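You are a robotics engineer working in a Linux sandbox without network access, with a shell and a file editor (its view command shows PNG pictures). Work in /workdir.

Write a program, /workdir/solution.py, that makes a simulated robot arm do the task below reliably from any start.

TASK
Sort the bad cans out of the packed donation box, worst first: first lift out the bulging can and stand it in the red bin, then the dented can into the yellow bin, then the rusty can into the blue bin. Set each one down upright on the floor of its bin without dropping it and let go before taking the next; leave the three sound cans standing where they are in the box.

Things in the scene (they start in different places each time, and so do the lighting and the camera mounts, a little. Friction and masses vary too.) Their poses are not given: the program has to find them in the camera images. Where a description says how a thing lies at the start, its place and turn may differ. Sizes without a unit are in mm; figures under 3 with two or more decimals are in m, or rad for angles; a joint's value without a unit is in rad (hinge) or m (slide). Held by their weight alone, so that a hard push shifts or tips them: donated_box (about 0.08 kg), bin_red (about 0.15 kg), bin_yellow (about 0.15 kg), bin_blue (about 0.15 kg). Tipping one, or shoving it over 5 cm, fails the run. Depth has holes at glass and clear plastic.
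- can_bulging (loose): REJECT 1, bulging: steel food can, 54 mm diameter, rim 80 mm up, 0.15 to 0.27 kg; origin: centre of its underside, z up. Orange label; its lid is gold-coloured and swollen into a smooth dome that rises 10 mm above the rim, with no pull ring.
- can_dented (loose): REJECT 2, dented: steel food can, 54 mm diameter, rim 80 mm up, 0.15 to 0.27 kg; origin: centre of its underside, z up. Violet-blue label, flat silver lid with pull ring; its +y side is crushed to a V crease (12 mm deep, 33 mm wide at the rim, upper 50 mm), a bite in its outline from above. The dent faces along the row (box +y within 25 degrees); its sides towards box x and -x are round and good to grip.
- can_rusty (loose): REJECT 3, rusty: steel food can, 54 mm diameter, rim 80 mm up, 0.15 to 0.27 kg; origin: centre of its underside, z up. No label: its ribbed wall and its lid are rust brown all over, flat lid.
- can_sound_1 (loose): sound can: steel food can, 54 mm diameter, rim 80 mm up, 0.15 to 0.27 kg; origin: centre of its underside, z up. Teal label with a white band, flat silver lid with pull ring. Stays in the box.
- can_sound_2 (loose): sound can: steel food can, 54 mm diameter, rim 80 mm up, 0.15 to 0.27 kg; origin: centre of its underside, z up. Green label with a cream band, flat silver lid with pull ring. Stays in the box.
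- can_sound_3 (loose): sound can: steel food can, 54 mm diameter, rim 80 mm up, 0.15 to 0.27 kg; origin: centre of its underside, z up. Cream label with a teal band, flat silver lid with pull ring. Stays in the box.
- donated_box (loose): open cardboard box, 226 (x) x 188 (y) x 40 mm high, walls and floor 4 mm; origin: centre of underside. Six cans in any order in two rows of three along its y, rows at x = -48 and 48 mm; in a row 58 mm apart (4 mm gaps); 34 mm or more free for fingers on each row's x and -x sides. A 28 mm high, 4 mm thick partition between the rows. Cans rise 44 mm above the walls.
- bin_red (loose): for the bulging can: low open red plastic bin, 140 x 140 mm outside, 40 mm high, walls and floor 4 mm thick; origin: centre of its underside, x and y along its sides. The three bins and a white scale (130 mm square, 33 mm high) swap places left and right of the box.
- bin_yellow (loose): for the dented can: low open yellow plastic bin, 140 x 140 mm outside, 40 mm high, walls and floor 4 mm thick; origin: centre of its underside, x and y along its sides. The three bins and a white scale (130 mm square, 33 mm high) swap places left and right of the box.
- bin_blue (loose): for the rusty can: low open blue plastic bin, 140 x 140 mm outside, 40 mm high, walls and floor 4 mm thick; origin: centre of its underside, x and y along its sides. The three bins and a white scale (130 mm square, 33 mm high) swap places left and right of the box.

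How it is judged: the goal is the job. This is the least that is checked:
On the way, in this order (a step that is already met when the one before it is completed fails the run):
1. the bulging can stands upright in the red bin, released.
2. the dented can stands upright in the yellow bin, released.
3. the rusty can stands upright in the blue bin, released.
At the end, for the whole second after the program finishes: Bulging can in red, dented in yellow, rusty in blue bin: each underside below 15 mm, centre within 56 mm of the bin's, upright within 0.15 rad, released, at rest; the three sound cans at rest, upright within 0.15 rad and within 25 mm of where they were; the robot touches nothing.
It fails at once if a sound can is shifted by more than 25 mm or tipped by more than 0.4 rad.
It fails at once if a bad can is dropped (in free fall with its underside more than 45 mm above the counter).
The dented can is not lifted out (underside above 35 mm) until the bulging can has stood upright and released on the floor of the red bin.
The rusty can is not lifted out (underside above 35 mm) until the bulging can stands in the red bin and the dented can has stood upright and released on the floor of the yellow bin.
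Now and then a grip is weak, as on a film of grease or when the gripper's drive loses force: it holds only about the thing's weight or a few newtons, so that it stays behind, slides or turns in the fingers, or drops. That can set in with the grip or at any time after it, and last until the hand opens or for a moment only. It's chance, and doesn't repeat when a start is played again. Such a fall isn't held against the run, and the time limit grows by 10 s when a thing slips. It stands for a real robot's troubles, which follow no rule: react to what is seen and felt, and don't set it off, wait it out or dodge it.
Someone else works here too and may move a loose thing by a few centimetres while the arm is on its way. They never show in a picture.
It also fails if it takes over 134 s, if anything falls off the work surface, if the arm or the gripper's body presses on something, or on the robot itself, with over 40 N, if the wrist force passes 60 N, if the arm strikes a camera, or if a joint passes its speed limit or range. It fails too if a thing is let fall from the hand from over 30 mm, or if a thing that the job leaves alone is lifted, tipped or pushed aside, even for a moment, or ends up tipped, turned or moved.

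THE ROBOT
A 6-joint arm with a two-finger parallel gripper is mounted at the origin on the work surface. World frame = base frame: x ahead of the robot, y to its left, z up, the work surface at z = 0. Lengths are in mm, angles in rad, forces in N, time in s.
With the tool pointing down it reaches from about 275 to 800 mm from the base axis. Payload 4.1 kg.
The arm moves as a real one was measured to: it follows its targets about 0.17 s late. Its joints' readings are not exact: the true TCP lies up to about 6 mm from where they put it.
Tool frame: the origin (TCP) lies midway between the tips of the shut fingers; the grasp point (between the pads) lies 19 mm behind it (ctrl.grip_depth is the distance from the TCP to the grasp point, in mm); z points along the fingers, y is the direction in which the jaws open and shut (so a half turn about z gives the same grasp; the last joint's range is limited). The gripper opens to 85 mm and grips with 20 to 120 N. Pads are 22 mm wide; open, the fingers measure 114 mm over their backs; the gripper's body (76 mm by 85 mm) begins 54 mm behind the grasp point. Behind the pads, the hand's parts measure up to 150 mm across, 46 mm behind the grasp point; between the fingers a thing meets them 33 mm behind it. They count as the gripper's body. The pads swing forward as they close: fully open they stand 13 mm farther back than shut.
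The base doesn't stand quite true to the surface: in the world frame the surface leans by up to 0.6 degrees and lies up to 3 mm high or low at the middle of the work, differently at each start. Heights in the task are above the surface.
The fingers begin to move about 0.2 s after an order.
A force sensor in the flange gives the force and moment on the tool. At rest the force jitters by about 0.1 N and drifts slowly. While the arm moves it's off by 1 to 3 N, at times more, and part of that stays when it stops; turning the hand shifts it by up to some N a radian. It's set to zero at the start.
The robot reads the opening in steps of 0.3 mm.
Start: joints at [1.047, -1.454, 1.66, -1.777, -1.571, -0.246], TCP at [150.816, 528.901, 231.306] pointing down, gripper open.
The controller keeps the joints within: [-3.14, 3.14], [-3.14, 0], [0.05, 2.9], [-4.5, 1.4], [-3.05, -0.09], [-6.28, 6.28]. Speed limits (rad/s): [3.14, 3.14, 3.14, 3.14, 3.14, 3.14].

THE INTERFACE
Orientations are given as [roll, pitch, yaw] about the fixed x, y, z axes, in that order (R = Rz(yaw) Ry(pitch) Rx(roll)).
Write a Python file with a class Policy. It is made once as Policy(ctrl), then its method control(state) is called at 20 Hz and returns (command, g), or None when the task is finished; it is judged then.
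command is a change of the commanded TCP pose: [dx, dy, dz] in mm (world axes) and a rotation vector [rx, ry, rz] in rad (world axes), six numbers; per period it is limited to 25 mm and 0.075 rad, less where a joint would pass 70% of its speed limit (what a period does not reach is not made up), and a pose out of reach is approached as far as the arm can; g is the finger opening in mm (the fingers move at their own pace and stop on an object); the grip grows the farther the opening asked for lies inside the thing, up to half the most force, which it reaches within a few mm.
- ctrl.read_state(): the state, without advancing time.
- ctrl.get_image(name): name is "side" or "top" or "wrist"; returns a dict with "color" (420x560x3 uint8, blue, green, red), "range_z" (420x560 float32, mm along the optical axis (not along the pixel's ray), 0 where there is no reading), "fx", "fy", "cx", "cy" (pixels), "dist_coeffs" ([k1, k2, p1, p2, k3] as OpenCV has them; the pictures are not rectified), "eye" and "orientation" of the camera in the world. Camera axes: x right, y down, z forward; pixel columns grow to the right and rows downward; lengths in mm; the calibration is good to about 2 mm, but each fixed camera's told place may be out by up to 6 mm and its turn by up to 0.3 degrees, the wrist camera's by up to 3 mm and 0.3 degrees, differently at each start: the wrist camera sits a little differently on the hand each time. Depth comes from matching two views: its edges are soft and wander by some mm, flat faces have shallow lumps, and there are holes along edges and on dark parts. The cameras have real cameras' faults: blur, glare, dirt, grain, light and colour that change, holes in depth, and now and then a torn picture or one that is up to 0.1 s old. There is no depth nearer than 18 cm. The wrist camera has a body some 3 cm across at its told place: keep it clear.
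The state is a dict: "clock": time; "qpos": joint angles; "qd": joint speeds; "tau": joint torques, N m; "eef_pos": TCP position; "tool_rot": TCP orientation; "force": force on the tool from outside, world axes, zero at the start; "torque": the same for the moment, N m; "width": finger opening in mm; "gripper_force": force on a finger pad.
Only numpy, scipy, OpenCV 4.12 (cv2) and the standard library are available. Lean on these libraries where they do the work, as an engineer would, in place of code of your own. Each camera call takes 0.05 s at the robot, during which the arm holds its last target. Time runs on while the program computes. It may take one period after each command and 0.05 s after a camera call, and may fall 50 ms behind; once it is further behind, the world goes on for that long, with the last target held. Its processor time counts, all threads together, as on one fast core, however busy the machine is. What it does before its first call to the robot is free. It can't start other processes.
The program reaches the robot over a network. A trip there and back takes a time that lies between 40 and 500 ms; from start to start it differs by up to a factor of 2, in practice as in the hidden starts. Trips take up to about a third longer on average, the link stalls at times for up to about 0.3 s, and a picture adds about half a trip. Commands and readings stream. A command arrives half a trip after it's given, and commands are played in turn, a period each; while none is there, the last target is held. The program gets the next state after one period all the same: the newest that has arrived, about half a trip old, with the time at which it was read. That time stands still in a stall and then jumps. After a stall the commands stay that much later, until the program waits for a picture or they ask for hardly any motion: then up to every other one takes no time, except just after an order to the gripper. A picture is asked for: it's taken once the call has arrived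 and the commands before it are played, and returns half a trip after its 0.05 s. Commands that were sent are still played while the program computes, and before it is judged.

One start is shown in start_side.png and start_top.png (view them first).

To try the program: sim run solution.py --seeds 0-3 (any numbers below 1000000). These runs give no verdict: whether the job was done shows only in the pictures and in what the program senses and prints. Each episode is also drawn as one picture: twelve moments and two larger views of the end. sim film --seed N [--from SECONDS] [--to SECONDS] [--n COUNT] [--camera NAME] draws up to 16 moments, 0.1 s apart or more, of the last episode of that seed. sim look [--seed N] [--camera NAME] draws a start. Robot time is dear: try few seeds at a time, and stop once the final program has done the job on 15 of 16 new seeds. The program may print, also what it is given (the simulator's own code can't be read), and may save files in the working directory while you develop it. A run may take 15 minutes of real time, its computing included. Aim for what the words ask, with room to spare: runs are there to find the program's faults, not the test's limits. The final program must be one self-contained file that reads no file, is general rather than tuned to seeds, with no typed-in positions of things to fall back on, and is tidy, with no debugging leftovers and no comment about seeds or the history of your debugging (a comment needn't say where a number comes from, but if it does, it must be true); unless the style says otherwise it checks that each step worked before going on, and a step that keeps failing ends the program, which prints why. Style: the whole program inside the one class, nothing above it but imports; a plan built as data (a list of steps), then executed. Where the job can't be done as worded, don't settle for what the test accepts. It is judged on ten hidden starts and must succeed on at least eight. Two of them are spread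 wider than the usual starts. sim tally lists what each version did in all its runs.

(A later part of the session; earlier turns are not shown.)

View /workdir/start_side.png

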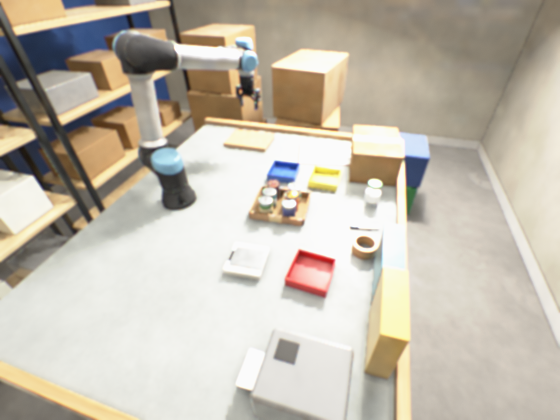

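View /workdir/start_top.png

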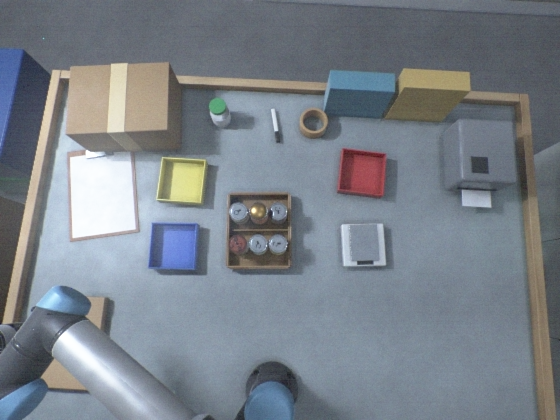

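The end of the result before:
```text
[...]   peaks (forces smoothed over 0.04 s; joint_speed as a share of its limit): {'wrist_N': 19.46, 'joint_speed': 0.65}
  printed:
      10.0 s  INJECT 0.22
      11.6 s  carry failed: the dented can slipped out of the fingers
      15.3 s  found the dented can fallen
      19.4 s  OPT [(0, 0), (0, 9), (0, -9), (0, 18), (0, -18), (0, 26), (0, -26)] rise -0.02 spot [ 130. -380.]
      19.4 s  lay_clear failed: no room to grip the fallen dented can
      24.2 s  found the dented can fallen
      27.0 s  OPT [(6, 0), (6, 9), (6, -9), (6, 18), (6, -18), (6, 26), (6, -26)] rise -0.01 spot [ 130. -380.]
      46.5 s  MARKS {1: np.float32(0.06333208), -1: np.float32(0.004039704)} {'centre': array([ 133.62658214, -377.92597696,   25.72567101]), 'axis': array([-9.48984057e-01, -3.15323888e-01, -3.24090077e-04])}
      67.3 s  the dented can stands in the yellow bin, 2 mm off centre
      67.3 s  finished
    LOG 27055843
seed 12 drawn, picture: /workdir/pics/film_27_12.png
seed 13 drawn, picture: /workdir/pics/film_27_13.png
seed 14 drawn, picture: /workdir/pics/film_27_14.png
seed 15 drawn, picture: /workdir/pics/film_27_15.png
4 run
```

```bash
cd /workdir/dev; python3 sheet.py "[('27058179',28),('27055843',14.5),('27053765',40)]"; python3 ev.py 'r_*.pkl'
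```

View /workdir/dev/v.png

```text
[ 0.   3.7  5.6  7.5  8.9 17.7 19.9 24.7 29.6 31.9 33.4 35.6 38.  40.2
 42.7 44.2 46.3 48.7 50.9 53.3 54.8 56.9 59.3]
[ 0.   3.   4.7  9.1 13.2 15.3 18.2 19.4 22.1 24.2 27.  35.4 41.9 46.5
 48.5 67.3]
[ 0.   3.   4.7  9.1 11.3 12.7 15.  16.8 24.  30.2 34.8 39.7 40.7 57.7]
r_27046806.pkl t 8.1 hold 4.4 weak at +3.08 for 1.30 F 0 z 153 lost +0.56 z 152
r_27053765.pkl t 7.5 hold 6.3 weak at +3.26 for 3.05 F 0 z 158 lost +0.53 z 158
r_27055843.pkl t 7.6 hold 4.6 weak at +2.81 for 1.80 F 0 z 149 lost +0.69 z 150
r_27058179.pkl t 12.0 hold 2.3 weak at +0.27 for 2.05 F 20 z 48
r_27058179.pkl t 23.0 hold 4.8 weak at +2.93 for 1.85 F 0 z 155 lost +0.49 z 155
```

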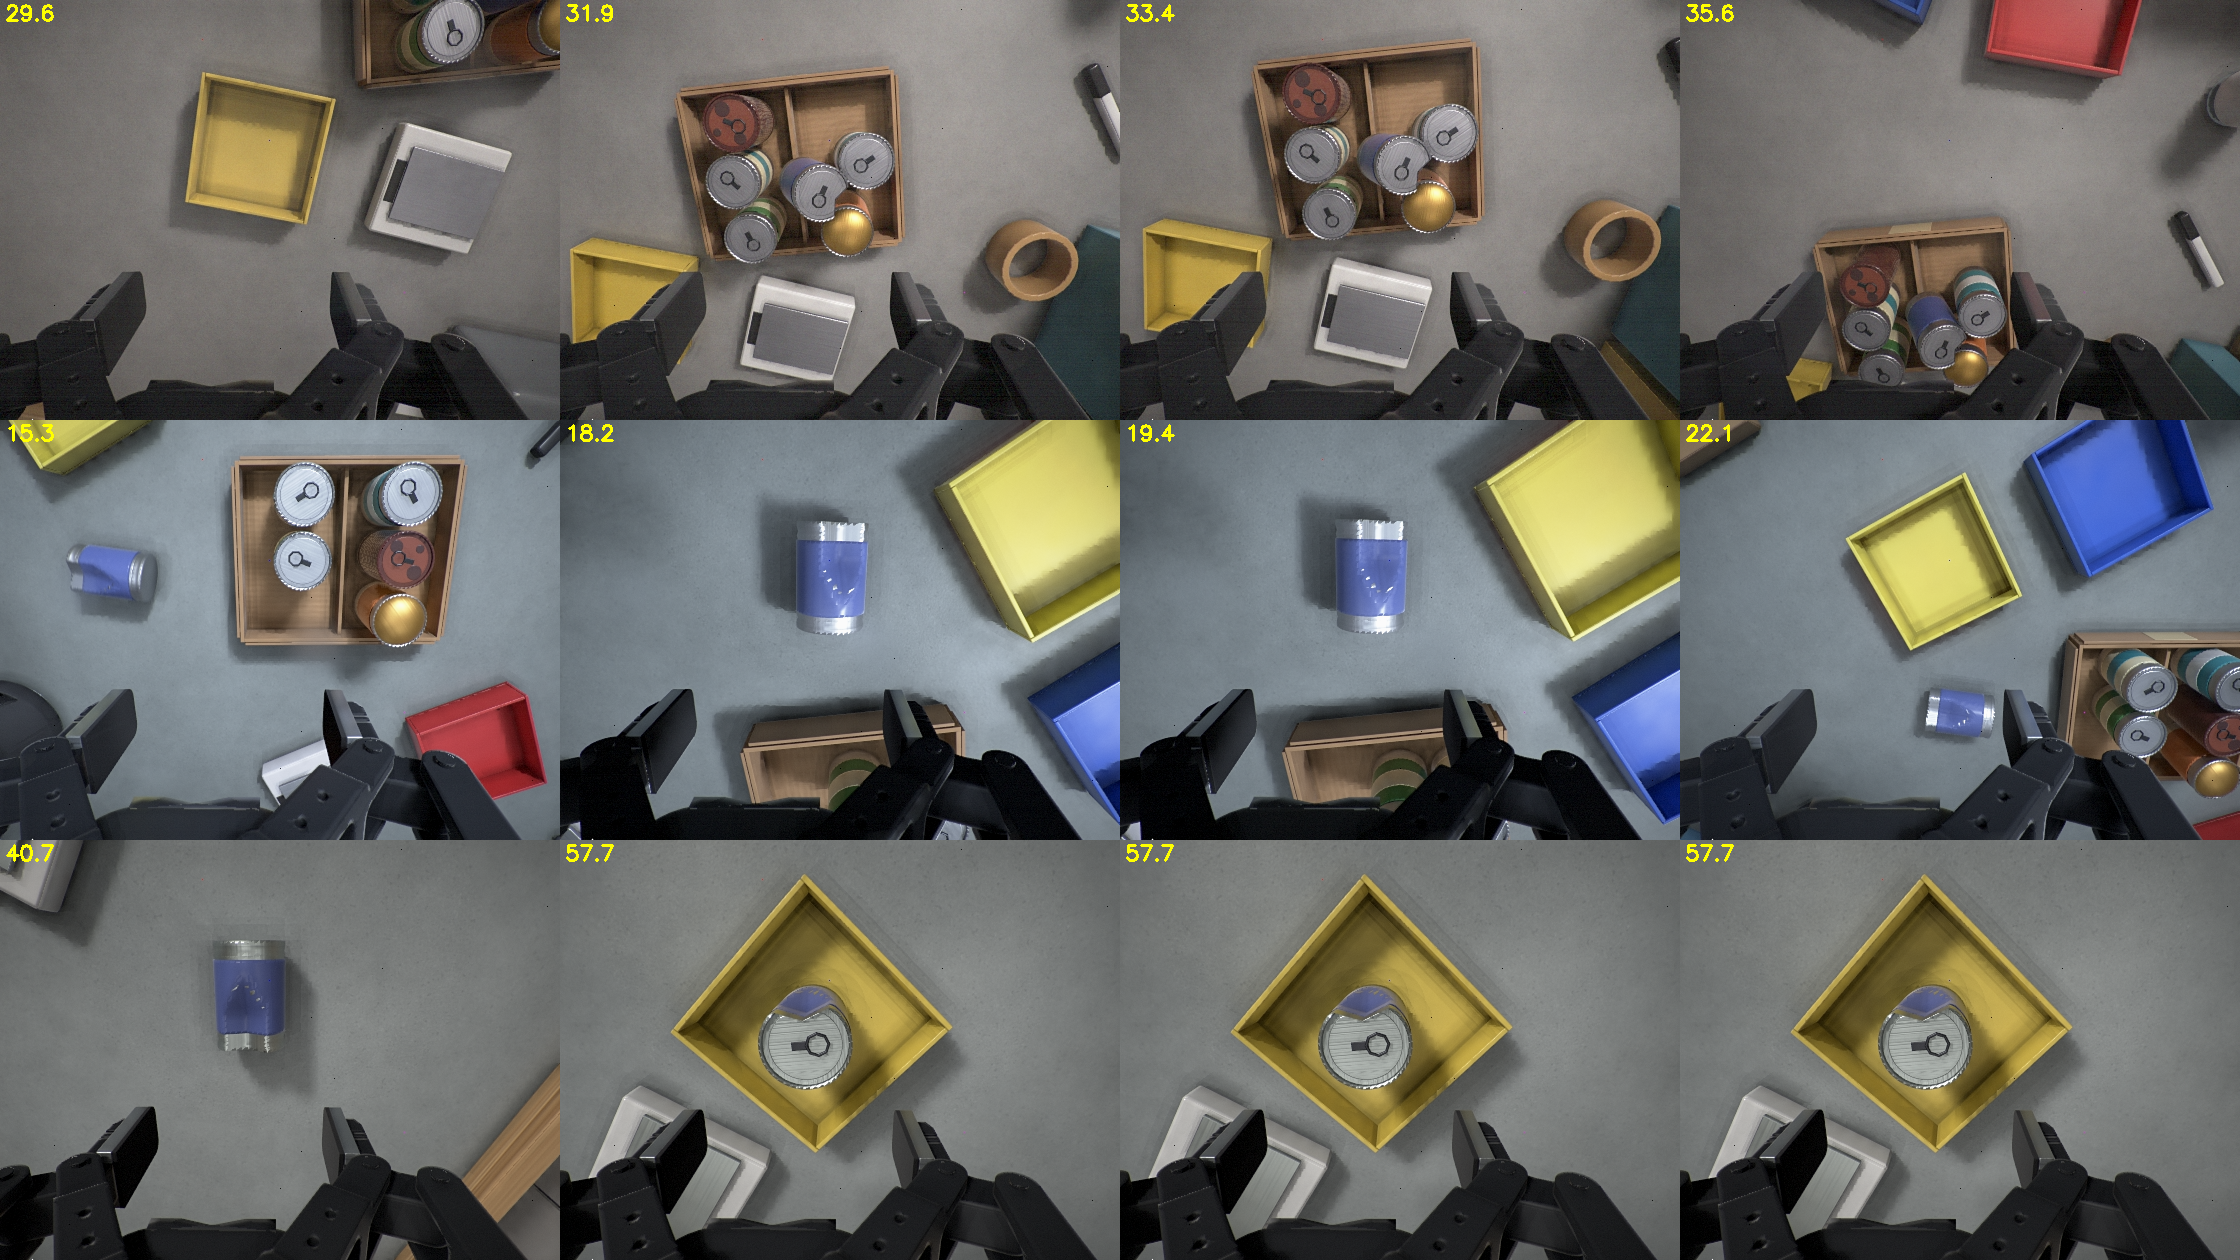

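```bash
cd /workdir; python3 - <<'E'
import re
s=open('solution.py').read()
def rep(a,b):
    global s
    assert s.count(a)==1,a
    s=s.replace(a,b)
s=re.sub(r'        self.report\(f"(OPT|MARKS).*\n','',s)
s=re.sub(r',\n                "raw": .*\}\n','}\n',s)
rep('''    def control(self, state):
        self.state = state
''','''    def control(self, state):
        self.sense(state)
        motion = next(self.job, None)
        return None if motion is None else (motion, self.opening)

    def sense(self, state):
        self.state = state
''')
rep('''            self.held["doubt"] = 12.0
        motion = next(self.job, None)
        return None if motion is None else (motion, self.opening)
''','''            self.held["doubt"] = 12.0
''')
rep('''        image = self.ctrl.get_image(camera)
''','''        image = self.ctrl.get_image(camera)
        self.sense(self.ctrl.read_state())
''')
rep('{"do": self.inspect_box, "retry_from": 0}','{"do": self.inspect_box, "retry_from": 1}')
rep('''        for side in (0, -70, 70):
            cans = yield from self.view_box(side)
''','''        for side, height in self.BOX_VIEWS:
            cans = yield from self.view_box(side, height)
''')
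rep('''        cans = yield from self.view_box(0)
        self.require(len(cans) == 3, f"{len(cans)} cans stand in the box, not three")
        self.report("three cans are left standing in the box")
''','''        for side, height in self.BOX_VIEWS:
            cans = yield from self.view_box(side, height)
            if [can["kind"] for can in cans] == ["sound"] * 3:
                self.report("the three sound cans stand in the box")
                return
        raise self.StepFailed("the three sound cans are not seen standing in the box")
''')
rep('def view_box(self, side):','def view_box(self, side, height):')
rep('self.box - 48 * self','self.box - 40 * self')
rep('self.surface_z(xy) + 225]','self.surface_z(xy) + height]')
rep('self.box, 135,','self.box, 145,')
rep('''    # Blocks that enclose the hand: tool x range, tool y range, underside above the TCP.
''','''    BOX_VIEWS = ((0, 235), (-60, 300), (60, 300))   # the TCP's offset across the rows, and its height
    # Blocks that enclose the hand: tool x range, tool y range, how far behind the TCP they start.
''')
rep('''        for _ in range(4):
            if self.carry_z() - self.pos[2] < 4:
                return
            yield from self.rise()
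            self.measure_slide(self.look("wrist"))
''','''        for _ in range(4):
            yield from self.rise()
            self.measure_slide(self.look("wrist"))
            if self.is_firm() and self.carry_z() - self.pos[2] < 4:
                return
''')
rep('''        yield from self.move(tcp, tilt=self.tilt, speed=90, until=blocked)
''','''        yield from self.move(tcp, tilt=self.tilt, speed=90, settle=False, until=blocked)
        yield from self.wait(2.5, until=lambda: blocked() or self.has_arrived())
''')
i=s.index('    def settle'); j=s.index('    def wait(')
s=s[:i]+'''    def has_arrived(self):
        return np.linalg.norm(self.state["eef_pos"] - self.pos) < 0.7 and np.abs(self.state["qd"]).max() < 0.015

    def settle(self):
        yield from self.wait(2.5, until=self.has_arrived)
        if np.linalg.norm(self.state["eef_pos"] - self.pos) > 4:    # the controller dropped part of the motion
            self.pos = np.array(self.state["eef_pos"], float)
            self.rot = Rotation.from_euler("xyz", self.state["tool_rot"])

'''+s[j:]
rep('''        self.tall_things = view["points"][(view["height"] > 105) & (view["height"] < 320)]

''','''        self.tall_things = view["points"][(view["height"] > 105) & (view["height"] < 320)]
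        self.free_spot = self.find_free_spot(view)

''')
i=s.index('        cluttered = '); j=s.index('    def inspect_box')
body=s[i:j]; s=s[:i]+s[j:]
rep('    def find_bin(','''    def find_free_spot(self, view):
        """A bare patch of the surface within easy reach, as near the box as room allows."""
'''+body.replace('self.free_spot = ','return ')+'    def find_bin(')
rep('''        self.held = None            # the can in the fingers, as it was measured before the grip
''','''        # The can in the fingers: "hang" is its reach below the TCP, "slide" how far it is seen to
        # have slid down, "doubt" the margin allowed on both, "origin" the pose it was gripped in.
        self.held = None
''')
open('solution.py','w').write(s)
E
awk 'length>120{print FILENAME": "FNR": "length}' solution.py; cat solution.py | head -420
```

```bash
cd /workdir; tail -n +421 solution.py
```

```text
solution.py: 324: 122
solution.py: 805: 121
solution.py: 808: 124
import cv2
import numpy as np
from scipy import ndimage
from scipy.linalg import null_space
from scipy.optimize import least_squares
from scipy.spatial.transform import Rotation


class Policy:
    """Sorts the bulging, dented and rusty cans from the box into their bins.

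    Units are mm, rad, N and s. The tool's yaw is the heading of its x axis, the side the wrist
    camera sits on; its tilt is a turn about the jaws' axis that raises that side, 0 pointing down.
    "z" is a world coordinate, "height" is measured from the work surface.
    Steps are generators that yield one motion command per control period.
    """

    class StepFailed(Exception):
        """A step's check did not pass."""

    JOBS = (("bulging", "red"), ("dented", "yellow"), ("rusty", "blue"))
    TRIES = 5
    PERIOD = 0.05

    # OpenCV hue (centre, spread) of the bins and of the bad cans' walls.
    HUES = {"red": (0, 8), "yellow": (26, 10), "blue": (112, 12),
            "bulging": (10, 7), "dented": (119, 12), "rusty": (3, 10)}
    RADIUS = 27.0
    LID = 78.5                      # a can's lid above its underside
    LID_HEIGHTS = (83, 112, 163)    # standing on a floor, on the scale, on other cans

    OPEN, SQUEEZE, LET_GO = 80.0, 42.0, 72.0
    GRIP_BELOW_LID = {"bulging": 32.0, "dented": 39.0, "rusty": 39.0}   # the dome needs headroom
    EMPTY_WIDTH, FIRM_FORCE = 46.0, 40.0
    CARRY_HEIGHT = 112.0            # of a carried can's underside
    BOX_VIEWS = ((0, 235), (-60, 300), (60, 300))   # the TCP's offset across the rows, and its height
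    # Blocks that enclose the hand: tool x range, tool y range, how far behind the TCP they start.
    HAND = ((-12, 12, -56, 56, 2), (-20, 20, -76, 76, 50), (-43, 43, -43, 43, 68),
            (55, 95, -2, 38, 120), (-60, 60, -60, 60, 150))

    def __init__(self, ctrl):
        self.ctrl = ctrl
        self.state = ctrl.read_state()
        self.pos = np.array(self.state["eef_pos"], float)       # the commanded pose
        self.rot = Rotation.from_euler("xyz", self.state["tool_rot"])
        self.yaw, self.tilt = float(self.state["tool_rot"][2]), 0.0
        self.opening = self.OPEN
        self.rays = {}
        self.surface = np.zeros(3)   # plane coefficients: z = a x + b y + c
        self.tall_things = None
        self.scene = None           # points on the things around a fallen can and its bin
        self.free_spot = None
        self.box, self.row_yaw = None, None
        self.bins, self.cans = {}, {}
        self.kind, self.colour = None, None     # the can being worked on and its bin
        # The can in the fingers: "hang" is its reach below the TCP, "slide" how far it is seen to
        # have slid down, "doubt" the margin allowed on both, "origin" the pose it was gripped in.
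        self.held = None
        self.last_place = None      # where the can was last known to be
        self.faltered = False       # the grip has been weak since the can's hang was measured
        self.job = self.execute(self.make_plan())

    def control(self, state):
        self.sense(state)
        motion = next(self.job, None)
        return None if motion is None else (motion, self.opening)

    def sense(self, state):
        self.state = state
        if self.held and self.is_firm():
            self.last_place = np.array(state["eef_pos"][:2])
        elif self.held:
            self.faltered = True
            self.held["doubt"] = 12.0

    # ---------------------------------------------------------------- the plan

    def make_plan(self):
        """A list of steps. A step is passed over unless its can has the status it is meant for."""
        plan = [{"do": self.survey, "retry_from": 0}, {"do": self.inspect_box, "retry_from": 1}]
        for job in self.JOBS:
            plan += [{"do": step, "job": job, "when": status, "retry_from": len(plan)} for step, status in (
                (self.search, "lost"),
                (self.lay_clear, "fallen"),
                (self.find_lid_end, "lying clear"),
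                (self.grip_aslant, "lying clear"),
                (self.stand_up, "held aslant"),
                (self.locate, "standing"),
                (self.grip, "standing"),
                (self.lift, "held"),
                (self.carry, "held"),
                (self.set_down, "held"),
                (self.confirm, "in its bin"))]
        return plan + [{"do": self.check_sound_cans, "retry_from": len(plan)}]

    def execute(self, plan):
        index, failures = 0, [0] * len(plan)
        while index < len(plan):
            step = plan[index]
            self.kind, self.colour = step.get("job", (None, None))
            try:
                if "when" not in step or step["when"] == self.status():
                    yield from step["do"]()
                index += 1
            except self.StepFailed as reason:
                name = step["do"].__name__
                self.report(f"{name} failed: {reason}")
                yield from self.back_off()
                failures[index] += 1
                if failures[index] == self.TRIES:
                    self.report(f"giving up, {name} failed {self.TRIES} times: {reason}")
                    return
                index = step["retry_from"]
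        self.report("finished")

    def status(self):
        if self.held:
            return "held aslant" if "axis" in self.held else "held"
        can = self.cans.get(self.kind)
        if can is None:
            return "lost"
        if "axis" in can:
            return "lying clear" if np.linalg.norm(can["centre"][:2] - self.free_spot) < 50 else "fallen"
        return "in its bin" if np.linalg.norm(can["xy"] - self.bins[self.colour]["xy"]) < 35 else "standing"

    def require(self, condition, reason):
        if not condition:
            raise self.StepFailed(reason)

    def report(self, text):
        print(f"{self.state['clock']:6.1f} s  {text}")

    # ------------------------------------------------------------------- steps

    def survey(self):
        """Finds the box and the bins roughly with the overhead camera."""
        yield from self.settle()
        view = self.look("top")
        centre, cell = np.array([500.0, 0.0]), 6

        def six_lids(x, y):
            lid = np.hypot(np.abs(x) - 48, np.minimum(np.abs(y), np.abs(np.abs(y) - 58))) < self.RADIUS
            return np.where(lid, 1.0, -0.5 * ((np.abs(x) < 105) & (np.abs(y) < 100)))

        def square(x, y):
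            edge = np.maximum(np.abs(x), np.abs(y))
            return 1.0 * (edge < 70) - 1.0 * ((edge >= 70) & (edge < 88))

        lids = np.where(np.abs(view["height"] - 85) < 18, 1.0, -1.0)
        score, self.box, yaw = self.match(self.raster(view, lids, centre, 560, cell), centre, cell,
                                          six_lids, 145, np.radians(np.arange(-90, 90, 5)))
        self.require(score > 0.9, "no box of six cans in view")
        self.row_yaw = yaw + np.pi / 2
        low = (np.abs(view["height"] - 20) < 35) & (self.distance(view, self.box) > 115)
        for _, colour in self.JOBS:
            evidence = np.where(low & self.has_hue(view["hsv"], colour), 1.0, -1.0)
            score, xy, yaw = self.match(self.raster(view, evidence, centre, 620, cell), centre, cell,
                                        square, 125, np.radians(np.arange(-45, 45, 7.5)))
            self.require(score > 0.5, f"no {colour} bin in view")
            self.bins[colour] = {"xy": xy, "yaw": yaw, "z": self.surface_z(xy) + 4}
        self.tall_things = view["points"][(view["height"] > 105) & (view["height"] < 320)]
        self.free_spot = self.find_free_spot(view)

    def inspect_box(self):
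        """Tells the six cans apart and takes the direction of the rows from them."""
        for side, height in self.BOX_VIEWS:
            cans = yield from self.view_box(side, height)
            kinds = sorted(can["kind"] for can in cans)
            if kinds == ["bulging", "dented", "rusty"] + ["sound"] * 3:
                break
        else:
            raise self.StepFailed(f"expected three bad and three sound cans, saw {kinds}")
        self.cans = {can["kind"]: can for can in cans if can["kind"] != "sound"}
        places = np.array([complex(*can["xy"]) for can in cans])
        links = (places[:, None] - places).ravel()
        heading = np.angle((links[np.abs(links) < 75] ** 2).sum()) / 2
        self.row_yaw += self.wrap(heading - self.row_yaw, np.pi)
        self.box = np.array([places.mean().real, places.mean().imag])

    def locate(self):
        """Hovers over the can until two pictures in a row agree on where it stands."""
        can, yaw = self.cans.pop(self.kind), self.row_yaw
        self.last_place = can["xy"]
        for _ in range(5):
            yield from self.hover(can, yaw)
            view = self.look("wrist")
            seen = self.find_can(view, can["xy"], 70, can["height"])
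            self.require(seen, f"the {self.kind} can is not standing where it was last seen")
            turn = self.grip_yaw(seen, view, yaw)
            steady = np.linalg.norm(seen["xy"] - can["xy"]) < 3 and turn == yaw
            can, yaw = seen, turn
            if steady:
                self.cans[self.kind] = can
                return
        raise self.StepFailed(f"the pictures disagree on where the {self.kind} can is")

    def grip(self):
        can, depth = self.cans[self.kind], self.GRIP_BELOW_LID[self.kind]
        yield from self.move([*can["xy"], can["z"] + 20], speed=150, settle=False)
        yield from self.close_on(can, [*can["xy"], can["z"] - depth], hang=self.LID - depth)

    def lift(self):
        """Straight up until the can's underside is well above its neighbours."""
        for _ in range(4):
            yield from self.rise()
            self.measure_slide(self.look("wrist"))
            if self.is_firm() and self.carry_z() - self.pos[2] < 4:
                return
        raise self.StepFailed("the can keeps sliding in the fingers")

    def carry(self):
        """Ends a little short of the bin, so that the can doesn't hide it from the camera."""
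        yaw = self.place_yaw()
        xy = self.bins[self.colour]["xy"] - 12 * self.heading(yaw)
        yield from self.move([*xy, self.pos[2]], yaw, speed=400)
        self.require_held()

    def set_down(self):
        """Centres the can over the bin, looks again just above the rim, stands it on the floor, lets go."""
        for _ in range(5):
            view = self.look("wrist")
            self.require_held()
            self.measure_slide(view)
            if not self.find_bin(view):
                continue
            target = self.bins[self.colour]
            above_rim = target["z"] + 70 + self.held["hang"] + self.held["slide"]
            if np.linalg.norm(target["xy"] - self.pos[:2]) < 12 and self.pos[2] < above_rim + 10:
                yield from self.lower(target["xy"], target["z"] + self.held["hang"])
                yield from self.release(target["xy"], target["z"])
                return
            yield from self.move([*target["xy"], above_rim], self.place_yaw(), speed=150)
        raise self.StepFailed(f"can't make out the {self.colour} bin")

    def confirm(self):
        """The can must be seen standing on the floor of its bin."""
        placed = self.cans.pop(self.kind)
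        yield from self.hover(placed, self.yaw)
        for _ in range(3):
            view = self.look("wrist")
            can = self.find_can(view, placed["xy"], 60, self.LID_HEIGHTS[0])
            if can and self.find_bin(view):
                target = self.bins[self.colour]
                off = np.linalg.norm(can["xy"] - target["xy"])
                on_floor = can["tilt"] < 0.12 and abs(can["z"] - self.LID - target["z"]) < 6
                # A dome or a dent shows which end is up; the rusty can has only its pull ring.
                lid_up = self.kind != "rusty" or self.lid_marks(view, np.r_[can["xy"], can["z"]], np.eye(3)[2]) > 0.02
                if off < 45 and on_floor and lid_up:
                    self.report(f"the {self.kind} can stands in the {self.colour} bin, {off:.0f} mm off centre")
                    return
        raise self.StepFailed(f"the {self.kind} can is not seen standing in the {self.colour} bin")

    def check_sound_cans(self):
        for side, height in self.BOX_VIEWS:
            cans = yield from self.view_box(side, height)
            if [can["kind"] for can in cans] == ["sound"] * 3:
                self.report("the three sound cans stand in the box")
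                return
        raise self.StepFailed("the three sound cans are not seen standing in the box")

    # ------------------------------------------- steps for a can that got away

    def search(self):
        """Looks for the can from high up, and at its bin, which the fall may have shifted."""
        self.scene, can = self.tall_things, None
        bin_xy = self.bins[self.colour]["xy"]
        around = [self.last_place + 170 * self.heading(self.row_yaw + turn) for turn in (0, np.pi)]
        for count, place in enumerate([bin_xy, self.last_place, self.box, *around]):
            xy = place - 35 * self.heading(self.row_yaw)
            xy = xy * np.clip(np.linalg.norm(xy), 320, 740) / np.linalg.norm(xy)
            yield from self.move([*xy, self.surface_z(xy) + 270], self.row_yaw, speed=400)
            view = self.look("wrist")
            self.scene = np.vstack([self.scene, view["points"][view["height"] > 12][::3]])
            if count == 0:
                self.find_bin(view)
            for height in self.LID_HEIGHTS:
                can = can or self.find_can(view, place, 250, height)
            can = can or self.find_fallen(view, place, 250)
            if can:
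                self.cans[self.kind] = can
                self.report(f"found the {self.kind} can {self.status()}")
                return
        raise self.StepFailed(f"the {self.kind} can is nowhere to be seen")

    def lay_clear(self):
        """Takes the fallen can across its middle and lays it where the hand has room all round."""
        can = self.cans.pop(self.kind)
        level = abs(can["axis"][2]) < 0.2
        forwards = can["axis"][:2] @ self.heading(self.yaw) if level else can["axis"][2]
        can["axis"] = can["axis"] * np.copysign(1, forwards)
        yaw = self.yaw_along(can["axis"])
        can, view = yield from self.watch_fallen(can, yaw)
        along, radius = self.about_axis(self.scene, can)
        self.scene = self.scene[(radius > 40) | (np.abs(along) > 60)]
        along, radius = self.about_axis(view["points"], can)
        # Depth smears below the can's outline; higher up, a wall that it lies against must be kept.
        own = (radius < np.where(view["points"][:, 2] > can["centre"][2] + 3, 29.5, 35)) & (np.abs(along) < 55)
        self.scene = np.vstack([self.scene, view["points"][~own & (view["height"] > 12)]])

        yaw, rise = self.yaw_along(can["axis"]), np.arcsin(can["axis"][2])
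        self.require(rise < 1.1, f"the {self.kind} can leans too steeply to be gripped across")
        tilt = 0.0 if level else rise - 0.15
        options = []
        for along in (0, 9, -9, 18, -18, 26, -26):
            tcp = can["centre"] + along * can["axis"] + 15 * self.tool_frame(yaw, tilt)[:, 2]
            options.append((min(self.clearance(self.scene, tcp, yaw, tilt), 6), along, tcp))
        room, along, tcp = max(options, key=lambda option: option[0])
        self.require(room > 0 and self.in_reach(tcp, yaw, tilt), f"no room to grip the fallen {self.kind} can")
        yield from self.move(tcp + [0, 0, 110], yaw, tilt, speed=200, settle=False)
        yield from self.close_on(can, tcp, hang=self.RADIUS - 15)
        yield from self.rise()

        # Laid across the line to the base, the can is in reach from both ends.
        outwards = np.arctan2(self.free_spot[1], self.free_spot[0])
        yaw = min((self.yaw_along(self.heading(outwards + turn)) for turn in (np.pi / 2, -np.pi / 2)),
                  key=lambda option: abs(option - self.yaw))
        xy = self.free_spot + along * self.heading(yaw)
        yield from self.move([*xy, self.pos[2]], yaw, tilt - rise, speed=350)
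        self.require_held()
        view = self.look("wrist")
        floor = np.median(view["points"][np.abs(view["height"]) < 8][::10, 2])
        yield from self.lower(xy, floor + self.held["hang"])
        yield from self.release(xy, floor)
        self.cans[self.kind] = {"centre": np.r_[self.free_spot, floor + self.RADIUS], "axis": np.r_[self.heading(yaw), 0]}

    def find_lid_end(self):
        """Looks at both ends of the lying can, and points its axis at the one with the lid."""
        can, marks = self.cans.pop(self.kind), {}
        for end in sorted((1, -1), key=lambda end: abs(self.yaw_along(end * can["axis"]) - self.yaw)):
            yaw, face = self.yaw_along(end * can["axis"]), can["centre"] + 40 * end * can["axis"]
            yield from self.move([*(face[:2] + 25 * self.heading(yaw)), face[2] + 125], yaw, -0.5, speed=300)
            view = self.look("wrist")
            can = self.refit_fallen(view, can) or can
            marks[end] = self.lid_marks(view, can["centre"] + 39 * end * can["axis"], end * can["axis"])
        self.cans[self.kind] = dict(can, axis=can["axis"] * max(marks, key=marks.get))

    def grip_aslant(self):
        """Grips near the lid with the hand leaning over it, so that leaning the other way stands the can up."""
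        can = self.cans.pop(self.kind)
        can, _ = yield from self.watch_fallen(can, self.yaw_along(-can["axis"]))
        yaw = self.yaw_along(-can["axis"])
        slant = (np.pi / 2 - np.arcsin(can["axis"][2])) / 2     # both the tilt and the fingers' angle to the axis
        # The fingers aim at the axis 22 mm from the lid, and stop with the rim 46 mm behind the TCP.
        beyond = 46 - 22 * np.cos(slant) - self.RADIUS * np.sin(slant)
        tcp = can["centre"] + 18 * can["axis"] + beyond * self.tool_frame(yaw, slant)[:, 2]
        self.require(self.in_reach(tcp, yaw, slant), f"the lying {self.kind} can is out of reach")
        yield from self.move(tcp + [0, 0, 70], yaw, slant, speed=200, settle=False)
        yield from self.close_on(dict(can, offset=beyond * np.sin(slant)), tcp, hang=58 - beyond * np.cos(slant))

    def stand_up(self):
        """Turns the can upright on its way to the bin, stands it on the floor and lets go."""
        target, tilt = self.bins[self.colour], -self.tilt
        options = []
        for yaw in np.radians(np.arange(-120, 240, 15)):
            tcp = np.array([*(target["xy"] - self.held["offset"] * self.heading(yaw)), target["z"] + self.held["hang"]])
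            if self.in_reach(tcp, yaw, tilt):
                options.append((min(self.clearance(self.scene, tcp, yaw, tilt), 20), -abs(yaw - self.yaw), yaw, tcp))
        self.require(options and max(options)[0] > 0, f"no room to stand the can in the {self.colour} bin")
        _, _, yaw, tcp = max(options, key=lambda option: option[:2])
        yield from self.rise()
        yield from self.move([*tcp[:2], self.pos[2]], yaw, tilt, speed=250)
        self.require_held()
        self.held["doubt"] += 4
        yield from self.lower(tcp[:2], tcp[2])
        yield from self.release(target["xy"], target["z"])

    # ---------------------------------------------------------- parts of steps

    def view_box(self, side, height):
        across = self.heading(self.row_yaw - np.pi / 2)
        xy = self.box - 40 * self.heading(self.row_yaw) + side * across
        yield from self.move([*xy, self.surface_z(xy) + height], self.row_yaw, speed=450)
        return self.find_cans(self.look("wrist"), self.box, 145, self.LID_HEIGHTS[0])

    def hover(self, can, yaw):
        """The nearest pose from which the wrist camera has depth on the whole lid."""
        self.opening = self.OPEN
        yield from self.move([*(can["xy"] - 22 * self.heading(yaw)), can["z"] + 48], yaw, speed=400)

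    def watch_fallen(self, can, yaw):
        """Hovers over a fallen can until it is seen to lie still; returns it and the last picture."""
        for _ in range(4):
            xy = can["centre"][:2] - 40 * self.heading(yaw)
            yield from self.move([*xy, can["centre"][2] + 125], yaw, speed=300)
            view = self.look("wrist")
            before, can = can, self.refit_fallen(view, can)
            self.require(can, f"lost sight of the fallen {self.kind} can")
            if np.linalg.norm(can["centre"] - before["centre"]) < 4:
                return can, view
        raise self.StepFailed(f"the {self.kind} can keeps rolling")

    def close_on(self, can, tcp, hang):
        """Goes straight down to tcp and grips; hang is how far the can will reach below the TCP when set down."""
        free = self.state["force"][2]

        def blocked():
            return self.state["force"][2] - free > 10

        yield from self.move(tcp, tilt=self.tilt, speed=90, settle=False, until=blocked)
        yield from self.wait(2.5, until=lambda: blocked() or self.has_arrived())
        self.require(not blocked(), "the fingers met something on the way down")
        self.opening = self.SQUEEZE
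        yield from self.wait(2.5, until=lambda: self.state["gripper_force"] > 3 or self.is_empty())
        touched = self.state["clock"]
        yield from self.wait(1.0, until=lambda: self.state["clock"] > touched + 0.15)
        self.require(self.is_firm() and self.state["width"] < 55.5,
                     f"poor grip, {self.state['gripper_force']:.0f} N at {self.state['width']:.1f} mm")
        self.cans.pop(self.kind, None)
        self.held = dict(can, origin=(self.pos, self.yaw, self.tilt), hang=hang, slide=0.0, doubt=3.0)
        self.faltered = False

    def rise(self):
        yield from self.move([*self.pos[:2], self.carry_z()], tilt=self.tilt, speed=200,
                             until=lambda: not self.is_firm())
        self.require_held()
        self.require(self.is_firm(), "the grip is weak")

    def lower(self, xy, touch_z):
        """Lowers the held can until it is felt to stand; touch_z is the TCP's z then, had it not slid."""
        aloft = self.state["force"][2]
```

```text
        longest_slide = self.GRIP_BELOW_LID[self.kind]
        if not self.faltered:
            margin = min(self.held["slide"] + self.held["doubt"], longest_slide)
            yield from self.move([*xy, min(self.pos[2], touch_z + margin)], tilt=self.tilt, speed=110,
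                                 until=lambda: self.faltered)
        if self.faltered:
            yield from self.move([*xy, min(self.pos[2], touch_z + longest_slide)], tilt=self.tilt, speed=110)
        contact = min(self.state["force"][2] + 4, aloft + 8)
        deadline = self.state["clock"] + 20
        while self.state["force"][2] < contact:
            self.require_held()
            if not self.is_firm() and self.state["eef_pos"][2] < touch_z - 2:
                break       # a weak grip slides down the standing can without building up force
            self.require(self.pos[2] > touch_z - 15 and self.state["clock"] < deadline, "no floor felt under the can")
            # The command leads the measured position by little, which bounds the force whatever the delay.
            lead = 2.0 if self.pos[2] > touch_z + 4 else 1.3
            yield self.advance([0, 0, np.clip(self.state["eef_pos"][2] - lead - self.pos[2], -0.4, 0)])
        yield self.advance([0, 0, 0.5 * (self.state["eef_pos"][2] - self.pos[2])])

    def release(self, xy, floor_z):
        """Lets go of the can, notes that it stands at xy, and rises clear of it."""
        self.held, self.opening = None, self.LET_GO
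        yield from self.wait(2.0, until=lambda: self.state["width"] > self.LET_GO - 3)
        self.require(self.state["width"] > self.LET_GO - 8, "the fingers did not open")
        lid = floor_z + self.LID
        self.cans[self.kind] = {"xy": xy, "z": lid, "height": lid - self.surface_z(xy)}
        yield from self.move([*self.pos[:2], lid + 25], tilt=self.tilt, speed=180, settle=False)

    def back_off(self):
        """After a failure: puts a can that is still held back where it came from, and rises."""
        if self.held and not self.is_empty():
            can = self.held
            origin, yaw, tilt = can["origin"]
            if np.linalg.norm(origin[:2] - self.pos[:2]) > 2:
                yield from self.move([*self.pos[:2], self.carry_z()], tilt=self.tilt, speed=200, settle=False)
                yield from self.move([*origin[:2], self.pos[2]], yaw, tilt, speed=300)
            try:
                yield from self.lower(origin[:2], origin[2])
                yield from self.release(origin[:2], origin[2] - can["hang"])
            except self.StepFailed as reason:
                self.report(f"while putting the can back: {reason}")
            if "axis" in can:
                self.cans.pop(self.kind, None)
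        slipped_out, self.held = self.held and self.is_empty(), None
        self.opening = self.SQUEEZE if slipped_out else self.OPEN
        yield from self.wait(1.5, until=lambda: self.state["width"] > self.opening - 12)
        clear = self.surface_z(self.pos) + (230 if slipped_out else 130)
        yield from self.move([*self.pos[:2], max(self.pos[2], clear)], tilt=self.tilt, speed=250, settle=False)
        self.opening = self.OPEN

    def is_firm(self):
        return self.state["gripper_force"] > self.FIRM_FORCE and not self.is_empty()

    def is_empty(self):
        return self.state["width"] < self.EMPTY_WIDTH

    def require_held(self):
        self.require(not self.is_empty(), f"the {self.kind} can slipped out of the fingers")

    def carry_z(self):
        clear = self.surface_z(self.pos) + self.CARRY_HEIGHT + self.held["hang"] + self.held["slide"]
        return max(clear, self.held["origin"][0][2] + 30)

    # ------------------------------------------------------- room for the hand

    def grip_yaw(self, can, view, yaw):
        """A yaw at which the hand fits around the can and the pads miss a dent."""
        turns = np.radians(np.arange(-90, 90, 10))
        if self.kind == "dented":
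            turns = turns[np.abs(self.wrap(yaw + turns - can["dent_yaw"], np.pi)) < np.radians(38)]
        others = view["points"][(self.distance(view, can["xy"]) > 33) & (view["height"] > 25)][::2]
        tcp = [*can["xy"], can["z"] - self.GRIP_BELOW_LID[self.kind]]
        turn, room = self.roomiest(np.vstack([others, self.tall_things]), tcp, yaw, turns, 8)
        self.require(room > 0, f"no room for the fingers around the {self.kind} can")
        return turn

    def place_yaw(self):
        tcp = [*self.bins[self.colour]["xy"], self.bins[self.colour]["z"] + self.held["hang"]]
        return self.roomiest(self.tall_things, tcp, self.yaw, np.radians(np.arange(-90, 91, 10)), 25)[0]

    def roomiest(self, points, tcp, yaw, turns, enough):
        """(yaw, clearance) for the least turn that leaves enough clearance, or else the most there is."""
        options = []
        for turn in sorted(turns, key=abs):
            options.append((yaw + turn, self.clearance(points, tcp, yaw + turn, 0.0)))
            if options[-1][1] >= enough:
                break
        return max(options, key=lambda option: option[1])

    def clearance(self, points, tcp, yaw, tilt):
        """The sideways gap between the hand in a pose and the things whose surfaces are the points."""
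        points = points[np.hypot(points[:, 0] - tcp[0], points[:, 1] - tcp[1]) < (300 if tilt else 135)]
        if tilt:    # a leaning hand could pass under a thing's top, so the things are filled in downwards
            points = np.vstack([points[::2] - [0, 0, drop] for drop in range(0, 150, 25)])
            points = points[points[:, 2] > self.surface_z(points) + 10]
        x, y, z = ((points - tcp) @ self.tool_frame(yaw, tilt)).T
        gaps = np.full(len(points), np.inf)
        for x0, x1, y0, y1, start in self.HAND:
            gap = np.hypot(x - x.clip(x0, x1), y - y.clip(y0, y1))
            gaps = np.where(-z > start, np.minimum(gaps, gap), gaps)
        strays = 12     # so many points may be noise from depth edges
        return np.partition(gaps, strays)[strays] if len(gaps) > strays else np.inf

    def in_reach(self, tcp, yaw, tilt):
        wrist = tcp - 280 * self.tool_frame(yaw, tilt)[:, 2]
        return 290 < np.hypot(*wrist[:2]) < 790

    # ------------------------------------------------------------------ motion

    def advance(self, shift, turn=0.0, lean=0.0):
        """Moves the commanded pose on by one period's worth and returns the command for it."""
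        self.pos, self.yaw, self.tilt = self.pos + shift, self.yaw + turn, self.tilt + lean
        spin = (Rotation.from_matrix(self.tool_frame(self.yaw, self.tilt)) * self.rot.inv()).as_rotvec()
        spin *= 0.07 / max(np.linalg.norm(spin), 0.07)
        self.rot = Rotation.from_rotvec(spin) * self.rot
        return np.r_[shift, spin]

    def move(self, pos, yaw=None, tilt=0.0, *, speed, settle=True, until=lambda: False):
        """A straight move that starts and stops smoothly, or is cut short once until() holds."""
        shift = np.asarray(pos) - self.pos
        turn, lean = 0.0 if yaw is None else yaw - self.yaw, tilt - self.tilt
        length = np.linalg.norm(shift)
        seconds = max(1.5 * length / speed, np.sqrt(length / 200), 1.2 * np.hypot(turn, 1.8 * lean), self.PERIOD)
        t = np.linspace(0, 1, int(np.ceil(seconds / self.PERIOD)) + 1)
        for share in np.diff(t * t * (3 - 2 * t)):
            if until():
                break
            yield self.advance(share * shift, share * turn, share * lean)
        if settle:
            yield from self.settle()

    def has_arrived(self):
        return np.linalg.norm(self.state["eef_pos"] - self.pos) < 0.7 and np.abs(self.state["qd"]).max() < 0.015

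    def settle(self):
        yield from self.wait(2.5, until=self.has_arrived)
        if np.linalg.norm(self.state["eef_pos"] - self.pos) > 4:    # the controller dropped part of the motion
            self.pos = np.array(self.state["eef_pos"], float)
            self.rot = Rotation.from_euler("xyz", self.state["tool_rot"])

    def wait(self, seconds, until=lambda: False):
        for _ in range(round(seconds / self.PERIOD)):
            if until():
                return
            yield np.zeros(6)

    @staticmethod
    def tool_frame(yaw, tilt):
        return Rotation.from_euler("xyz", [np.pi, -tilt, yaw]).as_matrix()

    def yaw_along(self, direction):
        """The nearest yaw with that heading which keeps the last joint within its range."""
        heading = np.arctan2(direction[1], direction[0])
        return min((yaw for yaw in (heading, heading + 2 * np.pi) if -3.2 < yaw < 4.4),
                   key=lambda yaw: abs(yaw - self.yaw))

    @staticmethod
    def heading(yaw):
        return np.array([np.cos(yaw), np.sin(yaw)])

    @staticmethod
    def wrap(angle, period):
        return (angle + period / 2) % period - period / 2

    # -------------------------------------------------------------- perception

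    def look(self, camera):
        """Takes a picture and returns its pixels that have depth as coloured world points."""
        image = self.ctrl.get_image(camera)
        self.sense(self.ctrl.read_state())
        depth = image["range_z"]
        if camera not in self.rays:
            pixels = np.indices(depth.shape, np.float32)[::-1].reshape(2, -1).T.copy()
            flat = cv2.undistortPoints(pixels[:, None], *self.lens(image))
            self.rays[camera] = cv2.convertPointsToHomogeneous(flat)[:, 0]
        seen = np.flatnonzero(depth > 0)
        self.require(len(seen) > 5000, f"hardly any depth from the {camera} camera")
        turn = Rotation.from_euler("xyz", image["orientation"]).as_matrix()
        local = self.rays[camera].take(seen, axis=0) * depth.take(seen)[:, None]
        points = cv2.transform(local[:, None], np.c_[turn, image["eye"]])[:, 0]
        if camera == "top":
            self.surface = self.fit_surface(points)
        height = points[:, 2] - self.surface_z(points)
        low = height[np.abs(height) < 14][::10]
        if camera == "wrist" and len(low) > 100:
            height -= np.percentile(low, 30)    # the cameras disagree a little on the surface's level
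        bgr = cv2.GaussianBlur(image["color"], (3, 3), 0).reshape(-1, 3).take(seen, axis=0)
        hsv = cv2.cvtColor(bgr[None], cv2.COLOR_BGR2HSV)[0]
        return {"points": points, "height": height, "bgr": bgr, "hsv": hsv, "image": image}

    @staticmethod
    def lens(image):
        matrix = np.array([[image["fx"], 0, image["cx"]], [0, image["fy"], image["cy"]], [0, 0, 1]])
        return matrix, np.asarray(image["dist_coeffs"])

    @staticmethod
    def fit_surface(points):
        near = points[(np.abs(points[:, 2]) < 25) & (np.hypot(points[:, 0] - 450, points[:, 1]) < 420)][::20]
        design = np.c_[near[:, :2], np.ones(len(near))]
        return least_squares(lambda plane: design @ plane - near[:, 2], np.zeros(3), jac=lambda _: design.copy(),
                             loss="soft_l1", f_scale=3).x

    def surface_z(self, place):
        return place[..., 0] * self.surface[0] + place[..., 1] * self.surface[1] + self.surface[2]

    @staticmethod
    def distance(view, xy):
        return np.hypot(view["points"][:, 0] - xy[0], view["points"][:, 1] - xy[1])

    def has_hue(self, hsv, name):
        centre, spread = self.HUES[name]
        return (np.abs(self.wrap(hsv[:, 0].astype(np.float32) - centre, 180)) <= spread) & (hsv[:, 1] > 55)

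    @staticmethod
    def raster(view, values, centre, half, cell):
        """Top-down map (axes x, y) of the mean of a per-point value, 0 where nothing is seen."""
        size = 2 * int(half / cell) + 1
        row, column = (np.rint((view["points"][:, i] - centre[i]) / cell).astype(int) + size // 2 for i in (0, 1))
        inside = (row >= 0) & (row < size) & (column >= 0) & (column < size)
        cells = (row * size + column)[inside]
        total = np.bincount(cells, values[inside], size * size)
        count = np.bincount(cells, minlength=size * size)
        return (total / np.maximum(count, 1)).reshape(size, size).astype(np.float32)

    @staticmethod
    def correlate(grid, cell, pattern, half, yaw=0.0):
        """How well pattern(x, y), turned by yaw, fits at each cell of a top-down map."""
        x, y = (np.indices((2 * int(half / cell) + 1,) * 2) - int(half / cell)) * cell
        kernel = pattern(x * np.cos(yaw) + y * np.sin(yaw), y * np.cos(yaw) - x * np.sin(yaw)).astype(np.float32)
        return cv2.filter2D(grid, -1, kernel / kernel.clip(0).sum(), borderType=cv2.BORDER_CONSTANT)

    @staticmethod
    def peak(scores, centre, cell):
        """(score, xy, cell index) of the best cell of a top-down map."""
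        index = np.unravel_index(scores.argmax(), scores.shape)
        return scores[index], centre + (np.array(index) - len(scores) // 2) * cell, index

    def match(self, grid, centre, cell, pattern, half, yaws):
        """(score, xy, yaw) of a pattern's best fit in a top-down map."""
        fits = [(*self.peak(self.correlate(grid, cell, pattern, half, yaw), centre, cell)[:2], yaw) for yaw in yaws]
        return max(fits, key=lambda fit: fit[0])

    def find_free_spot(self, view):
        """A bare patch of the surface within easy reach, as near the box as room allows."""
        cluttered = self.raster(view, 1.0 * (np.abs(view["height"]) > 18), np.zeros(2), 800, 10) > 0.5
        room = cv2.distanceTransform(1 - cluttered.astype(np.uint8), cv2.DIST_L2, 5) * 10
        x, y = (np.indices(room.shape) - len(room) // 2) * 10
        handy = (np.abs(np.hypot(x, y) - 480) < 80) & (x > 100)
        merit = np.minimum(room, 170) - 0.03 * np.hypot(x - self.box[0], y - self.box[1])
        return self.peak(np.where(handy, merit, -np.inf), np.zeros(2), 10)[1]

    def find_bin(self, view):
        """Updates the bin's place from its walls in a wrist picture; returns whether it was found."""
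        old, cell = self.bins[self.colour], 2.5
        wall = np.abs(view["height"] - 31) < 17
        evidence = np.where(wall, 0.4 + 0.6 * self.has_hue(view["hsv"], self.colour), -1.0 * (view["height"] < 14))

        def walls(x, y):
            return 1.0 * (np.abs(np.maximum(np.abs(x), np.abs(y)) - 68) < 2.6)

        score, xy, yaw = self.match(self.raster(view, evidence, old["xy"], 150, cell), old["xy"], cell,
                                    walls, 102, old["yaw"] + np.radians(np.arange(-24, 25, 2)))
        floor = (np.abs(view["height"] - 3) < 9) & (self.distance(view, xy) < 60)
        if score < 0.12 or floor.sum() < 150:
            return False
        self.bins[self.colour] = {"xy": xy, "yaw": yaw, "z": np.median(view["points"][floor, 2])}
        return True

    def find_can(self, view, centre, reach, height):
        cans = [can for can in self.find_cans(view, centre, reach, height) if can["kind"] == self.kind]
        return min(cans, key=lambda can: np.linalg.norm(can["xy"] - centre), default=None)

    def find_cans(self, view, centre, reach, height):
        """The standing cans within reach of a place whose lids are at about the given height."""
        cell, above = 2, view["height"] - height
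        evidence = np.where(np.abs(above - 2) < 13, 1.0, -1.0 * (np.abs(above + 8) > 25))

        def lid(x, y):
            return 1.0 * (np.hypot(x, y) < self.RADIUS) - 0.7 * (np.abs(np.hypot(x, y) - 31) < 3)

        scores = self.correlate(self.raster(view, evidence, centre, reach + 36, cell), cell, lid, 34)
        cans = []
        while scores.max() > 0.7:
            _, xy, (row, column) = self.peak(scores, centre, cell)
            cv2.circle(scores, (int(column), int(row)), 46 // cell, 0, -1)
            can = self.measure_can(view, xy, height) if np.linalg.norm(xy - centre) < reach else None
            if can and can["tilt"] < 0.2:
                cans.append(can)
        return cans

    def measure_can(self, view, xy, height):
        """Fits a lid near xy and tells from its shape and colour which kind of can it is."""
        near = self.distance(view, xy) < 55
        view = {key: value if key == "image" else value[near] for key, value in view.items()}
        points = view["points"].astype(float)
        for _ in range(2):
            radius = self.distance(view, xy)
            rim = (np.abs(view["height"] - height - 2) < 13) & (radius > 20) & (radius < 25)
            if rim.sum() < 60:
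                return None
            design = np.c_[points[:, :2] - xy, np.ones(len(points))]
            plane = least_squares(lambda p: design[rim] @ p - points[rim, 2], [0, 0, np.median(points[rim, 2])],
                                  loss="cauchy", f_scale=1.0).x
            above = points[:, 2] - design @ plane
            on_lid = (above > -3.5) & (above < 14)
            outline = cv2.convexHull(points[on_lid & (radius < 29.5), :2].astype(np.float32))[:, 0]
            xy = least_squares(lambda c: np.linalg.norm(outline - c, axis=1) - self.RADIUS, xy,
                               loss="soft_l1", f_scale=0.5).x
        radius = self.distance(view, xy)
        middle = on_lid & (radius < 13)
        ring = (radius > 19) & (radius < 24.5)
        if middle.sum() < 30 or np.mean(np.abs(above[ring]) < 2.5) < 0.6:
            return None
        dome = np.median(above[middle])
        _, green, red = np.median(view["bgr"][on_lid & (radius < 22)], axis=0)

        # A dent shows as lines of sight that pass through the lid's circle and end below the lid.
        sight = points - view["image"]["eye"]
        crossing = points[:, :2] - sight[:, :2] * (above / sight[:, 2])[:, None] - xy
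        through = np.linalg.norm(crossing, axis=1) < 23.5
        bite = through & (above < -3.5)
        towards = crossing[bite].sum(axis=0)
        wall = (above < -3.5) & (above > -55) & (radius < 28.5)
        violet = self.has_hue(view["hsv"][wall], "dented").sum() / (wall.sum() + 50)
        dent = np.linalg.norm(towards) / (20 * through.sum()) + 0.014 * violet

        if dome > 3.5:
            kind = "bulging"
        elif red - green > 0.13 * red:
            kind = "rusty"
        else:
            kind = "dented" if dent > 0.015 else "sound"
        z = plane[2] - 4.0 * (kind == "bulging")    # the level of a flat lid on the same can
        return {"kind": kind, "xy": xy, "z": z, "height": np.median(view["height"][rim]),
                "tilt": np.hypot(*plane[:2]), "dent_yaw": np.arctan2(towards[1], towards[0])}

    def find_fallen(self, view, centre, reach):
        """The best fit of a can's wall to a patch of the right colour that rises above the bins."""
        wall = self.has_hue(view["hsv"], self.kind) & (np.abs(view["height"] - 97) < 54)
        wall &= self.distance(view, centre) < reach
        for can in self.find_cans(view, centre, reach, self.LID_HEIGHTS[0]):
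            wall &= self.distance(view, can["xy"]) > 32
        points, cell = view["points"][wall].astype(float), 4
        cells = tuple(((points[:, :2] - centre + reach) // cell).astype(int).T)
        grid = np.zeros((2 * reach // cell + 1,) * 2, np.uint8)
        grid[cells] = 1
        patch = cv2.connectedComponents(grid)[1][cells]
        raised, fits = view["points"][view["height"] > 42].astype(float), []
        for label in np.flatnonzero(np.bincount(patch) > 250):
            mine = points[patch == label]
            guesses = [{"centre": mine.mean(axis=0) - [0, 0, 22], "axis": np.r_[self.heading(yaw), 0]}
                       for yaw in np.radians([0, 45, 90, 135])]
            can = max((self.fit_cylinder(mine, guess) for guess in guesses), key=lambda fit: fit["share"])
            body = self.body_points(raised, can) if can["share"] > 0.5 else []
            if len(body) > 250:
                fits.append((len(body), self.centre_cylinder(body, self.fit_cylinder(body, can))))
        return max((fit for fit in fits if fit[1]), key=lambda fit: fit[0], default=(0, None))[1]

    def refit_fallen(self, view, can):
        seen = self.find_fallen(view, can["centre"][:2], 100)
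        alignment = seen["axis"] @ can["axis"] if seen else 0.0
        return dict(seen, axis=seen["axis"] * np.sign(alignment)) if abs(alignment) > 0.9 else None

    @staticmethod
    def about_axis(points, can):
        """Each point's distance along the can's axis and from it."""
        offset = points - can["centre"]
        along = offset @ can["axis"]
        return along, np.linalg.norm(offset - along[:, None] * can["axis"], axis=1)

    def fit_cylinder(self, points, guess):
        """Fits a can's wall around the points; those inside it count little, as they may lie in a dent."""
        points, across = points[::len(points) // 250], null_space(guess["axis"][None])

        def posed(change):
            axis = guess["axis"] + across @ change[2:]
            return {"centre": guess["centre"] + across @ change[:2], "axis": axis / np.linalg.norm(axis)}

        def misfit(change, inward):
            outside = self.about_axis(points, posed(change))[1] - self.RADIUS
            return np.where(outside > 0, outside, inward * np.tanh(outside / inward))

        change = np.zeros(4)
        for inward in (10.0, 0.8):
            change = least_squares(misfit, change, args=(inward,), x_scale=[30, 30, 1, 1], loss="soft_l1", max_nfev=25).x
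        can = posed(change)
        along, radius = self.about_axis(points, can)
        return dict(can, centre=can["centre"] + along.mean() * can["axis"], share=np.mean(np.abs(radius - self.RADIUS) < 2))

    def body_points(self, points, can):
        """The points on a fitted can's wall, as far along its axis as they run on without a gap."""
        along, radius = self.about_axis(points, can)
        inward = 13 if self.kind == "dented" else 3
        wall = (radius > self.RADIUS - inward) & (radius < self.RADIUS + 3) & (np.abs(along) < 70)
        slices = ((along[wall] + 70) // 2).astype(int)
        counts = np.bincount(slices, minlength=70)
        runs = ndimage.label(counts > 0.2 * counts[35])[0]
        return points[wall][runs[slices] == runs[35]]

    def centre_cylinder(self, body, can):
        """Centres a fitted can between its ends; None unless it is as long as a can and not upright."""
        low, high = np.percentile(self.about_axis(body, can)[0], [1, 99])
        if not 45 < high - low < 92 or abs(can["axis"][2]) > 0.98:
            return None
        if high - low > 68:
            middle = (low + high) / 2
        elif abs(can["axis"][2]) > 0.2:     # the lower end of a leaning can is hidden
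            middle = high - 39 if can["axis"][2] > 0 else low + 39
        else:
            return None
        return {"centre": can["centre"] + middle * can["axis"], "axis": can["axis"]}

    def lid_marks(self, view, face, normal):
        """How much a can's end looks like its lid: gold for the bulging can, else the pull ring's contrast."""
        image = view["image"]
        grid = np.indices((41, 41)).transpose(1, 2, 0) - 20.0
        local = Rotation.from_euler("xyz", image["orientation"]).inv().apply(
            face + grid.reshape(-1, 2) @ null_space(normal[None]).T - image["eye"])
        pixels = cv2.projectPoints(local, np.zeros(3), np.zeros(3), *self.lens(image))[0]
        end = cv2.remap(image["color"], pixels.reshape(41, 41, 2).astype(np.float32), None, cv2.INTER_LINEAR)
        inside = np.linalg.norm(grid, axis=2) < 18
        if self.kind == "bulging":
            return np.median(cv2.cvtColor(end, cv2.COLOR_BGR2HSV)[inside, 1]) / 255
        grey = cv2.GaussianBlur(cv2.cvtColor(end, cv2.COLOR_BGR2GRAY).astype(np.float32), (0, 0), 0.8)
        lines = cv2.morphologyEx(grey, cv2.MORPH_BLACKHAT, cv2.getStructuringElement(cv2.MORPH_ELLIPSE, (11, 11)))
        return lines[inside].mean() / grey[inside].mean()

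    def measure_slide(self, view):
        """How far the held can has slid down: the foot of its wall is far enough away to give depth."""
        below = self.pos[2] - view["points"][np.abs(self.distance(view, self.pos) - self.RADIUS) < 3.5, 2]
        counts, edges = np.histogram(below, np.arange(30, 100, 2))
        wall = counts[:8].argmax()
        foot = np.flatnonzero(counts[wall:] < 0.3 * counts[wall])
        self.faltered = counts[wall] < 15 or len(foot) == 0 or not self.is_firm()
        if counts[wall] >= 15 and len(foot):
            self.held["slide"] = max(edges[wall + foot[0]] + 1 - self.held["hang"], 0.0)
```

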